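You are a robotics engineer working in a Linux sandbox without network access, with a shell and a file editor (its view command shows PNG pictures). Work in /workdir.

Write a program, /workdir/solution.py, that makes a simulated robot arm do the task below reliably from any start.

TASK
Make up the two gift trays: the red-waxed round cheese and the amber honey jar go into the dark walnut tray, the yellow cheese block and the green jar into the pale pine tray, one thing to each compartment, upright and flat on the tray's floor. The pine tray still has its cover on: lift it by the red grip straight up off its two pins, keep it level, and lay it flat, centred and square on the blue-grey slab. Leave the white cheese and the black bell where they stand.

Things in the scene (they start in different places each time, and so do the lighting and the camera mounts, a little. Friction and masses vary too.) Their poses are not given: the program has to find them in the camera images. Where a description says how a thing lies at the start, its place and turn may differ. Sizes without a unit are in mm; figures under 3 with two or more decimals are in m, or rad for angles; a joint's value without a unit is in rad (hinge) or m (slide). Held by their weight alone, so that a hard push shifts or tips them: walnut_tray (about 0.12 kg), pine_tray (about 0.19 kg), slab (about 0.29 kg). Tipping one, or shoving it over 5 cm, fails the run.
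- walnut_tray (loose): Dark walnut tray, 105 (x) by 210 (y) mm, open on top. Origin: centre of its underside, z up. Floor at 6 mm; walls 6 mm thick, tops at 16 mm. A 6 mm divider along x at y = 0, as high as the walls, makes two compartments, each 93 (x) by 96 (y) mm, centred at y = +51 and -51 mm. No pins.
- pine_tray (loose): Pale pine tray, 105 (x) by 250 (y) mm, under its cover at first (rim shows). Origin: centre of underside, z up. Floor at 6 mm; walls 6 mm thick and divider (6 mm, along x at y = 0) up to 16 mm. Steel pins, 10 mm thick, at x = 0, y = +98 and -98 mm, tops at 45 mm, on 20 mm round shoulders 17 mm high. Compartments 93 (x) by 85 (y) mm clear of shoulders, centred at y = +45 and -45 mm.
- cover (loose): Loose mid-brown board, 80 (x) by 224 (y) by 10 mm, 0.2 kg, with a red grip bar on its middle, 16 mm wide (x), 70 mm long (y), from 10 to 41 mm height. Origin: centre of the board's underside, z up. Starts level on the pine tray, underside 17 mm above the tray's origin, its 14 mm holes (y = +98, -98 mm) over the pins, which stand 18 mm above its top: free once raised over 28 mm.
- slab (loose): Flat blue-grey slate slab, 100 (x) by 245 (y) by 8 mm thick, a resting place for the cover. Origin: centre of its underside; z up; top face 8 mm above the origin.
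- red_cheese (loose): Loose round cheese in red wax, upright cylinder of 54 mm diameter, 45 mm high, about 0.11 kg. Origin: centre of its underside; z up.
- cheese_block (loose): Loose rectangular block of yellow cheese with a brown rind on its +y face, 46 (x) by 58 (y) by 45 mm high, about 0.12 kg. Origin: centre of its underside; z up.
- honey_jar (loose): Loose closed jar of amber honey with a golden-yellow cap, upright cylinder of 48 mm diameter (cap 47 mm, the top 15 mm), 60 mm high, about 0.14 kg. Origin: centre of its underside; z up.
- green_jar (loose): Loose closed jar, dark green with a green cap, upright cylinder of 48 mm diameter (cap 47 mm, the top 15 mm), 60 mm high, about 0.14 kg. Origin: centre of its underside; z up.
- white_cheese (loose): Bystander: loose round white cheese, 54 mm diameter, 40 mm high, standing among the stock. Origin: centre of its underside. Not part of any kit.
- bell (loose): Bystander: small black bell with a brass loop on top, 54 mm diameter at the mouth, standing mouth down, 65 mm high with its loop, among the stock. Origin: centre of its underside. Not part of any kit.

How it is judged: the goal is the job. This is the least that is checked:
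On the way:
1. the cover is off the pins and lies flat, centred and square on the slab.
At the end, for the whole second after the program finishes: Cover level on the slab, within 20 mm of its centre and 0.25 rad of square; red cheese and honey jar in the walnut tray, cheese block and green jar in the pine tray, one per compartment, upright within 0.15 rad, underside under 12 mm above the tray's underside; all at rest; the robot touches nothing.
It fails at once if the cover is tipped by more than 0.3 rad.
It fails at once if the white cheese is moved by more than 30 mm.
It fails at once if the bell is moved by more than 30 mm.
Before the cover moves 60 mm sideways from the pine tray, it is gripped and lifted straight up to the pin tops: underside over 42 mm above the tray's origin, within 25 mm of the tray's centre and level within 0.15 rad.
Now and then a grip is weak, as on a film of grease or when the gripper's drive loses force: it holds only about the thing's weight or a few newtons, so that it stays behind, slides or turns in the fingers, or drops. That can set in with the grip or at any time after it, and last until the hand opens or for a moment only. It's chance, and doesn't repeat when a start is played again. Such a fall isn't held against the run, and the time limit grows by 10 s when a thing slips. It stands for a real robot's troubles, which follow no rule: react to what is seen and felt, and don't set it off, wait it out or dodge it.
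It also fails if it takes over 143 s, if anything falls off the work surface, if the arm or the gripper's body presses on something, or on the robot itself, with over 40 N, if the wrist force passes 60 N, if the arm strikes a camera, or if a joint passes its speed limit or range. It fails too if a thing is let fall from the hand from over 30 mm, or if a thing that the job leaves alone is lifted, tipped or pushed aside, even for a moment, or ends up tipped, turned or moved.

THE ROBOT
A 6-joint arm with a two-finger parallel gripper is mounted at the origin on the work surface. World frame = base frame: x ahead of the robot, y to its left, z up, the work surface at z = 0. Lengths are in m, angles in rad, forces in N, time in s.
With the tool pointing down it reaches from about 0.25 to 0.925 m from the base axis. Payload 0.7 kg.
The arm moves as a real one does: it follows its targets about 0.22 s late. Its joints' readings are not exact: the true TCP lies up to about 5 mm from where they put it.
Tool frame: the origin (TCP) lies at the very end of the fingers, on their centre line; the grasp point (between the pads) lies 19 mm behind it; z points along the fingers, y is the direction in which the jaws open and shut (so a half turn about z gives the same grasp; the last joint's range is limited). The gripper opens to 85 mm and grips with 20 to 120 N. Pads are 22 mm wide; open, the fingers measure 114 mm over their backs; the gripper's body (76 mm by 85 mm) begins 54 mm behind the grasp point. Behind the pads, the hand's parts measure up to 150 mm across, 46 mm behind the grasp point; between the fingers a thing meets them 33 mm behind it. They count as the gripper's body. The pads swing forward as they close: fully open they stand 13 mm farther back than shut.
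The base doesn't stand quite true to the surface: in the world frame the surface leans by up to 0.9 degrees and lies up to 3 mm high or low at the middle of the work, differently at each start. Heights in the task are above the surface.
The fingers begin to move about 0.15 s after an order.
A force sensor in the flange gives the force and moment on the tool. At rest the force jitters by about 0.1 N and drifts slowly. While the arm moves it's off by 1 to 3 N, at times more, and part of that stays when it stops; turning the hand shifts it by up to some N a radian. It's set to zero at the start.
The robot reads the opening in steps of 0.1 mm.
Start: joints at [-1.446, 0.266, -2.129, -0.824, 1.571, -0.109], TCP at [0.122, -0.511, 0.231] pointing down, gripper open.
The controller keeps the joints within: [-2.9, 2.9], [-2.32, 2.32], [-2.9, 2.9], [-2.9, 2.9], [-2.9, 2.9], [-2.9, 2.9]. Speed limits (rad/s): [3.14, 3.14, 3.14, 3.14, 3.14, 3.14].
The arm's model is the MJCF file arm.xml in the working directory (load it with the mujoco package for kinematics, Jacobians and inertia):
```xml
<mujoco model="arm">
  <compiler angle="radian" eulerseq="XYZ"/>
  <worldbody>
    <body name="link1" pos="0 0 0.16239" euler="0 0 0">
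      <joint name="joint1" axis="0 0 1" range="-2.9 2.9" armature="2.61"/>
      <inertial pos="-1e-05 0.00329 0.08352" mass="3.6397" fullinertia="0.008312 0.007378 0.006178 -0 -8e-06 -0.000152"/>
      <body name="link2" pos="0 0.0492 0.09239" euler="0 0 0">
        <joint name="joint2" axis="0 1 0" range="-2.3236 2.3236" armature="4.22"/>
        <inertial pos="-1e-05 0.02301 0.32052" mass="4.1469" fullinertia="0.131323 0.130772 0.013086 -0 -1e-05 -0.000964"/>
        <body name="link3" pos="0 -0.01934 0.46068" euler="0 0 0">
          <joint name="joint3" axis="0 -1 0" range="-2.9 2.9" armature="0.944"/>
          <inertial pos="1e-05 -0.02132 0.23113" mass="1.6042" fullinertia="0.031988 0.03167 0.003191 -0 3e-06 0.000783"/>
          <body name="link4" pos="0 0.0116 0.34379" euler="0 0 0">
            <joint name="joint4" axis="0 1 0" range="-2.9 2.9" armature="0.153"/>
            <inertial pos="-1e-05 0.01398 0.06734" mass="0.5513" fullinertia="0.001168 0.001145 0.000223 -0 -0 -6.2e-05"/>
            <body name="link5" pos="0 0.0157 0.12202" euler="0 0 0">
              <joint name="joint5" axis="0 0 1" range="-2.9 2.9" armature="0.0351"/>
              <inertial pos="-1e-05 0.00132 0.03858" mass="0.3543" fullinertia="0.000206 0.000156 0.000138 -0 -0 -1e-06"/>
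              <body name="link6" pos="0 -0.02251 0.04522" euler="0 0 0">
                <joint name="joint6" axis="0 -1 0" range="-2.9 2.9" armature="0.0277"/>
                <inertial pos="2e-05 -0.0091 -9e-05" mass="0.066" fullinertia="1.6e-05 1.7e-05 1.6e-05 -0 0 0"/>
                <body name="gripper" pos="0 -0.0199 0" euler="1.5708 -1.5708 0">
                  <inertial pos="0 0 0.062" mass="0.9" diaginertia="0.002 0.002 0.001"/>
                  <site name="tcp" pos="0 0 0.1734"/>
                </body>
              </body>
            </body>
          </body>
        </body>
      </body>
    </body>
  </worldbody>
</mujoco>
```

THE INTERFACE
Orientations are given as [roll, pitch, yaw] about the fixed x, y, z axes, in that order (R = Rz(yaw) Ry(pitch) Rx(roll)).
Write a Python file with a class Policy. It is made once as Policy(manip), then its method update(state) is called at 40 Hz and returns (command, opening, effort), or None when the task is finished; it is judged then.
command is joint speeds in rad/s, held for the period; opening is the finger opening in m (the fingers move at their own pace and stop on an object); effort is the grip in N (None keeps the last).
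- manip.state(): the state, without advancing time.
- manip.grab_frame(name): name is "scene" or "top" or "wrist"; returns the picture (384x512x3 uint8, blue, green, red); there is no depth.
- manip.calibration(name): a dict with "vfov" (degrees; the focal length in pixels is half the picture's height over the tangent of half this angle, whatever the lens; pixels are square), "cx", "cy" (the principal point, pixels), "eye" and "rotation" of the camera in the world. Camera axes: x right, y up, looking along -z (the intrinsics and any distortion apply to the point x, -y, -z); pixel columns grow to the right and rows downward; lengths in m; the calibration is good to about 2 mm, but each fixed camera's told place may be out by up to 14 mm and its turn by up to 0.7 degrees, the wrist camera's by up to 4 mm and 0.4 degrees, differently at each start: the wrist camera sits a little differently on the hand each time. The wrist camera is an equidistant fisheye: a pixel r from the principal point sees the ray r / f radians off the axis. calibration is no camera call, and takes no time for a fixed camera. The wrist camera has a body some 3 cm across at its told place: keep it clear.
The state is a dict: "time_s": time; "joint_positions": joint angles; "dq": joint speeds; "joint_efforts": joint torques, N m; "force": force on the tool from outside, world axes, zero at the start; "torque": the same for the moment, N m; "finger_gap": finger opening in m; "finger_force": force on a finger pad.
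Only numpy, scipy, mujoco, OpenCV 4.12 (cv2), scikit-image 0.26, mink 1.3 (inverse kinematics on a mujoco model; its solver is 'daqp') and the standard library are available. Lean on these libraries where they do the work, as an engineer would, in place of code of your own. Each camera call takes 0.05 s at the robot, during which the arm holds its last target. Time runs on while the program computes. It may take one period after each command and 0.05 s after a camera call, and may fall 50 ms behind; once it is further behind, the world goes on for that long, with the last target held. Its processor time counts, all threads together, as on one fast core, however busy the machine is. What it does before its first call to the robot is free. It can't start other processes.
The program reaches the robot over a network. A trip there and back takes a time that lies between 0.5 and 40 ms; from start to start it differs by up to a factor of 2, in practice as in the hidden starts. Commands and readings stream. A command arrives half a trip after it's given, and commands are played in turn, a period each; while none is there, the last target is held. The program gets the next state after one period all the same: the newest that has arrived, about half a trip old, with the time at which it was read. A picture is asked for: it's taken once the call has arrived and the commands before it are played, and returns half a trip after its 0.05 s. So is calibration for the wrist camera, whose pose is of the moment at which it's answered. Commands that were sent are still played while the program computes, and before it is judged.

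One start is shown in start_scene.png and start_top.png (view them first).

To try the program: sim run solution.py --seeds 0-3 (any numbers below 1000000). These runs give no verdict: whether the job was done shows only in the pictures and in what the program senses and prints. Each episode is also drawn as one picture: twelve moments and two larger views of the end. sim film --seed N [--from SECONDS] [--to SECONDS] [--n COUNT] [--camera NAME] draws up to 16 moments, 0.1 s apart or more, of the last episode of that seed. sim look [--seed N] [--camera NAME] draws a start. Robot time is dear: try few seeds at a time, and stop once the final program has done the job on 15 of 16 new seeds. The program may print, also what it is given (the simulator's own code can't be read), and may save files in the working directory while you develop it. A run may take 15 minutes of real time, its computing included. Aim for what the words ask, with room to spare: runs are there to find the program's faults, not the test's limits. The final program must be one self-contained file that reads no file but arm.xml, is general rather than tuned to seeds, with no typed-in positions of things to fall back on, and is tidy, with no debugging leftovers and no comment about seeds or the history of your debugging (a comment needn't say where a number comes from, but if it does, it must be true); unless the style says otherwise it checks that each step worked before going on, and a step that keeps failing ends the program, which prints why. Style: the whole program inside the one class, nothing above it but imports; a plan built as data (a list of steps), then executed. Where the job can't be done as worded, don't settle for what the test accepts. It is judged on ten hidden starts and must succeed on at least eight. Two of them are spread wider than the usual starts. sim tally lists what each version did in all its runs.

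View /workdir/start_scene.png

View /workdir/start_top.png

```bash
cd /workdir; ls -la; cat arm.xml | head -5; sim --help; nproc; which python python3; python3 -c "import cv2,mujoco,mink;print(cv2.__version__,mujoco.__version__)"
```

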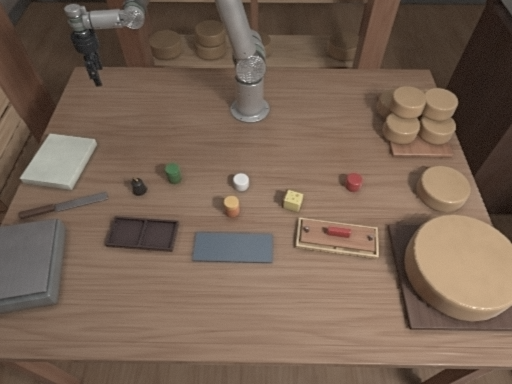

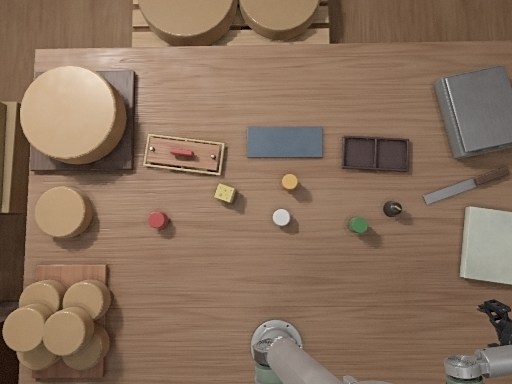

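```text
total 508
drwxr-xr-x  3 agent agent   4096 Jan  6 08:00 .
drwxr-xr-x 23 root  root    4096 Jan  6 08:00 ..
-rw-r--r--  1 agent agent   2070 Jan  1  1970 arm.xml
drwxr-xr-x  2 agent agent   4096 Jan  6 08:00 pics
-rw-r--r--  1 agent agent 246593 Jan  1  1970 start_scene.png
-rw-r--r--  1 agent agent 251533 Jan  1  1970 start_top.png
<mujoco model="arm">
  <compiler angle="radian" eulerseq="XYZ"/>
  <worldbody>
    <body name="link1" pos="0 0 0.16239" euler="0 0 0">
      <joint name="joint1" axis="0 0 1" range="-2.9 2.9" armature="2.61"/>
usage: sim [-h] {run,look,film,tally} ...

positional arguments:
  {run,look,film,tally}

options:
  -h, --help            show this help message and exit
4
/bin/python
/bin/python3
4.12.0 3.10.0
```

```bash
cd /workdir; for c in run look film tally; do sim $c --help; done; for s in 1 2 3 4 5 6; do sim look --seed $s --camera top; done; ls pics
```

```text
usage: sim run [-h] [--seeds SEEDS] [--film] program

positional arguments:
  program

options:
  -h, --help     show this help message and exit
  --seeds SEEDS
  --film
usage: sim look [-h] [--seed SEED] [--camera CAMERA]

options:
  -h, --help       show this help message and exit
  --seed SEED
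  --camera CAMERA
usage: sim film [-h] [--seed SEED] [--from START] [--to STOP] [--n N]
                [--camera CAMERA]

options:
  -h, --help       show this help message and exit
  --seed SEED
  --from START
  --to STOP
  --n N
  --camera CAMERA
usage: sim tally [-h] [program]

positional arguments:
  program

options:
  -h, --help  show this help message and exit
picture: /workdir/pics/look_1.png
picture: /workdir/pics/look_2.png
picture: /workdir/pics/look_3.png
picture: /workdir/pics/look_4.png
picture: /workdir/pics/look_5.png
picture: /workdir/pics/look_6.png
look_1.png
look_2.png
look_3.png
look_4.png
look_5.png
look_6.png
```

```bash
cd /workdir; for s in 7 8 9 10 11 12; do sim look --seed $s --camera top; done >/dev/null; python3 -c "
import cv2,numpy as np
I=[cv2.imread(f'pics/look_{s}.png') for s in range(1,13)]
print(I[0].shape)
I=[cv2.resize(i,(512,384)) for i in I]
cv2.imwrite('m.png',np.vstack([np.hstack(I[k*3:k*3+3]) for k in range(4)]))"
```

View /workdir/m.png

```text
(384, 512, 3)
```

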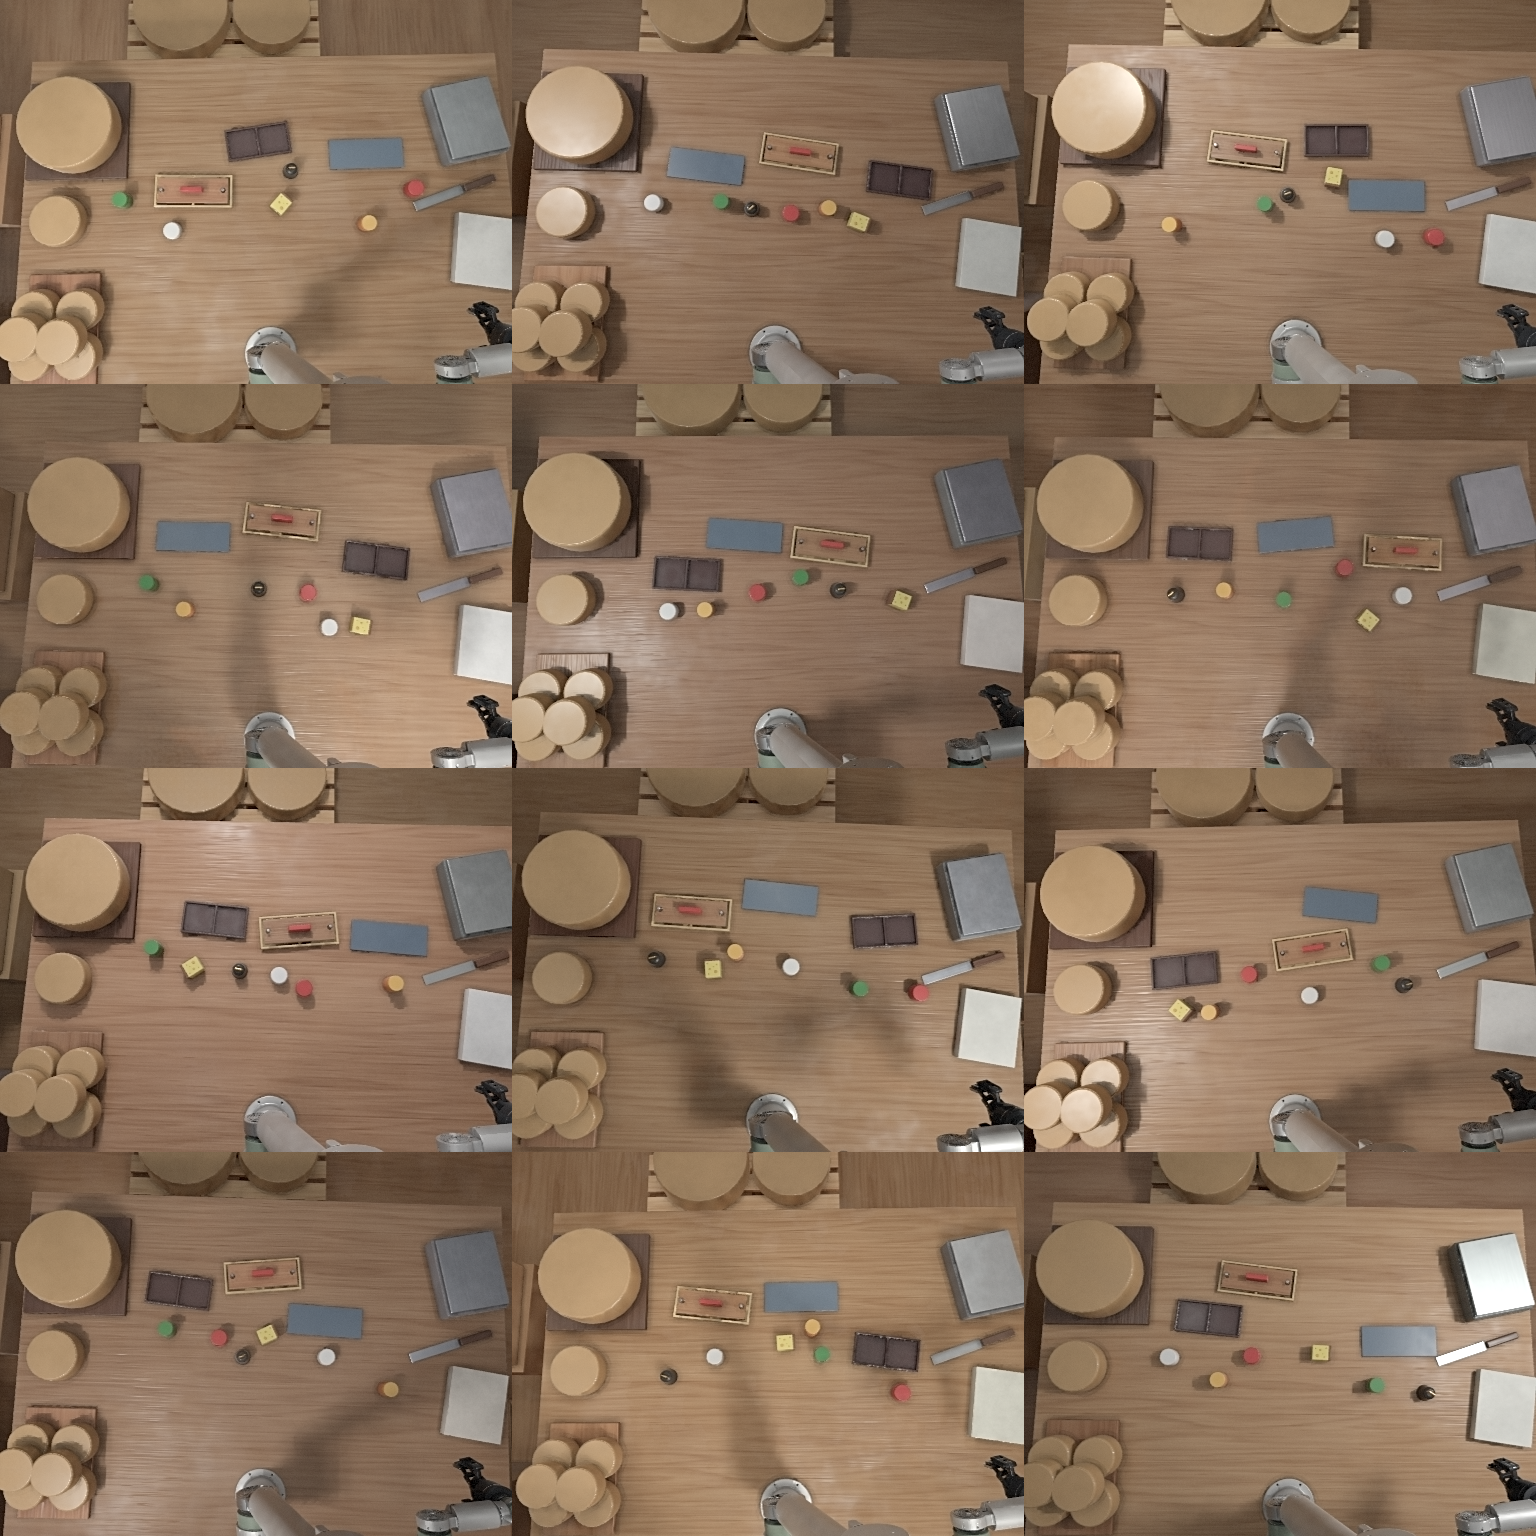

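```bash
cd /workdir; mkdir -p data; cat > probe.py <<'E'
import numpy as np, mujoco, pickle, cv2, time
from scipy.spatial.transform import Rotation as Rot
class Policy:
    def __init__(s, manip):
        s.m=manip; s.M=mujoco.MjModel.from_xml_path('arm.xml'); s.D=mujoco.MjData(s.M)
        s.st=manip.state(); s.q=np.array(s.st['joint_positions']); s.log=[]; s.shots=[]; s.open=0.085
        s.g=s.run()
    def fk(s,q):
        s.D.qpos[:]=q; mujoco.mj_kinematics(s.M,s.D); mujoco.mj_comPos(s.M,s.D)
        return s.D.site_xpos[0].copy(), s.D.site_xmat[0].reshape(3,3).copy()
    def ik(s,p,R,q):
        q=q.copy()
        for i in range(100):
            a,B=s.fk(q); e=np.r_[p-a,Rot.from_matrix(R@B.T).as_rotvec()]
            if np.linalg.norm(e)<1e-6:break
            J=np.zeros((6,6)); mujoco.mj_jacSite(s.M,s.D,J[:3],J[3:],0)
            d=np.linalg.solve(J.T@J+1e-5*np.eye(6),J.T@e); q+=d*min(1,0.3/abs(d).max())
        return q
    def move(s,p,yaw,T):
        R=Rot.from_euler('xyz',[np.pi,0,yaw]).as_matrix()
        q1=s.ik(np.array(p),R,s.q); q0=s.q.copy(); n=int(T*40); print(p,yaw,q1.round(2))
        for i in range(1,n+1):
            u=i/n; u=u**3*(10-15*u+6*u*u); q=q0+(q1-q0)*u
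            v=(q-s.q)*40; s.q=q; yield v
        for i in range(24): yield np.zeros(6)
    def shot(s,n):
        im=s.m.grab_frame(n); c=s.m.calibration(n); st=s.m.state()
        s.shots.append(dict(name=n,im=im,cal=c,st=st,q=s.q.copy()))
    def run(s):
        for n in ('top','scene','wrist'): s.shot(n)
        print(s.fk(s.q), Rot.from_matrix(s.fk(s.q)[1]).as_euler('xyz'))
        for x in s.shots: print(x['cal'])
        y0=Rot.from_matrix(s.fk(s.q)[1]).as_euler('xyz')[2]
        for p,yaw in [((.45,-.3,.25),y0+.8),((.5,0,.25),y0+1.3),((.45,.3,.25),y0+1.3),((.45,.3,.14),y0+1.3),((.5,0,.14),y0+1.3),((.5,0,.14),y0+2.8),((.5,0,.14),y0-.2)]:
            yield from s.move(p,yaw,1.8); s.shot('wrist'); s.shot('top'); s.shot('scene')
        s.open=0
        for i in range(60): yield np.zeros(6)
        s.shot('wrist')
        s.open=0.085
        for i in range(60): yield np.zeros(6)
        pickle.dump((s.shots,s.log),open('data/probe.pkl','wb'))
    def update(s,st):
        s.st=st; s.log.append((st,s.q.copy(),s.open))
        v=next(s.g,None)
        return None if v is None else (v,s.open,40)
E
sim run probe.py --seeds 0
```

```text
seed 0: ran (23.67 s, 0.05 s of it while the program computed)
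  peaks (forces smoothed over 0.04 s; joint_speed as a share of its limit): {'wrist_N': 0.65, 'joint_speed': 0.94}
  printed:
    (array([ 0.12157508, -0.51042037,  0.23081873]), array([[ 2.31711648e-01, -9.72784503e-01, -1.51470322e-04],
           [-9.72783679e-01, -2.31711650e-01,  1.27498354e-03],
           [-1.27538167e-03, -1.48080681e-04, -9.99999176e-01]])) [-3.14144457e+00  1.27538202e-03 -1.33695928e+00]
    {'vfov': 54.90098987074424, 'cx': 262.7125104671258, 'cy': 191.5761458452917, 'eye': array([0.3607555 , 0.00141391, 1.1821366 ]), 'rotation': array([ 0.12301885,  0.0070005 , -1.58381709])}
    {'vfov': 52.51402130838442, 'cx': 254.09005319093004, 'cy': 193.3693665570654, 'eye': array([1.20233815, 0.03417567, 1.12348905]), 'rotation': array([ 0.59276107, -0.01909114,  1.60915945])}
    {'vfov': 65.70646984690485, 'cx': 260.34936466502404, 'cy': 191.96033907218484, 'eye': array([ 0.1405595 , -0.57870561,  0.37395489]), 'rotation': array([-2.82321664e-01,  2.43889994e-04, -2.90916249e+00])}
    (0.45, -0.3, 0.25) -0.5369592834292705 [-0.69  0.26 -2.06 -0.75  1.57 -0.16]
    (0.5, 0, 0.25) -0.03695928342927046 [-0.11  0.19 -2.16 -0.78  1.57 -0.08]
    (0.45, 0.3, 0.25) -0.03695928342927046 [ 0.48  0.26 -2.06 -0.75  1.57  0.52]
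    (0.45, 0.3, 0.14) -0.03695928342927046 [ 0.48  0.49 -2.19 -1.1   1.57  0.52]
    (0.5, 0, 0.14) -0.03695928342927046 [-0.11  0.44 -2.3  -1.17  1.57 -0.08]
    (0.5, 0, 0.14) 1.4630407165707293 [-0.11  0.44 -2.3  -1.17  1.57 -1.58]
    (0.5, 0, 0.14) -1.5369592834292705 [-0.11  0.44 -2.3  -1.17  1.57  1.42]
seed 0 drawn, picture: /workdir/pics/film_1_0.png
1 run
```

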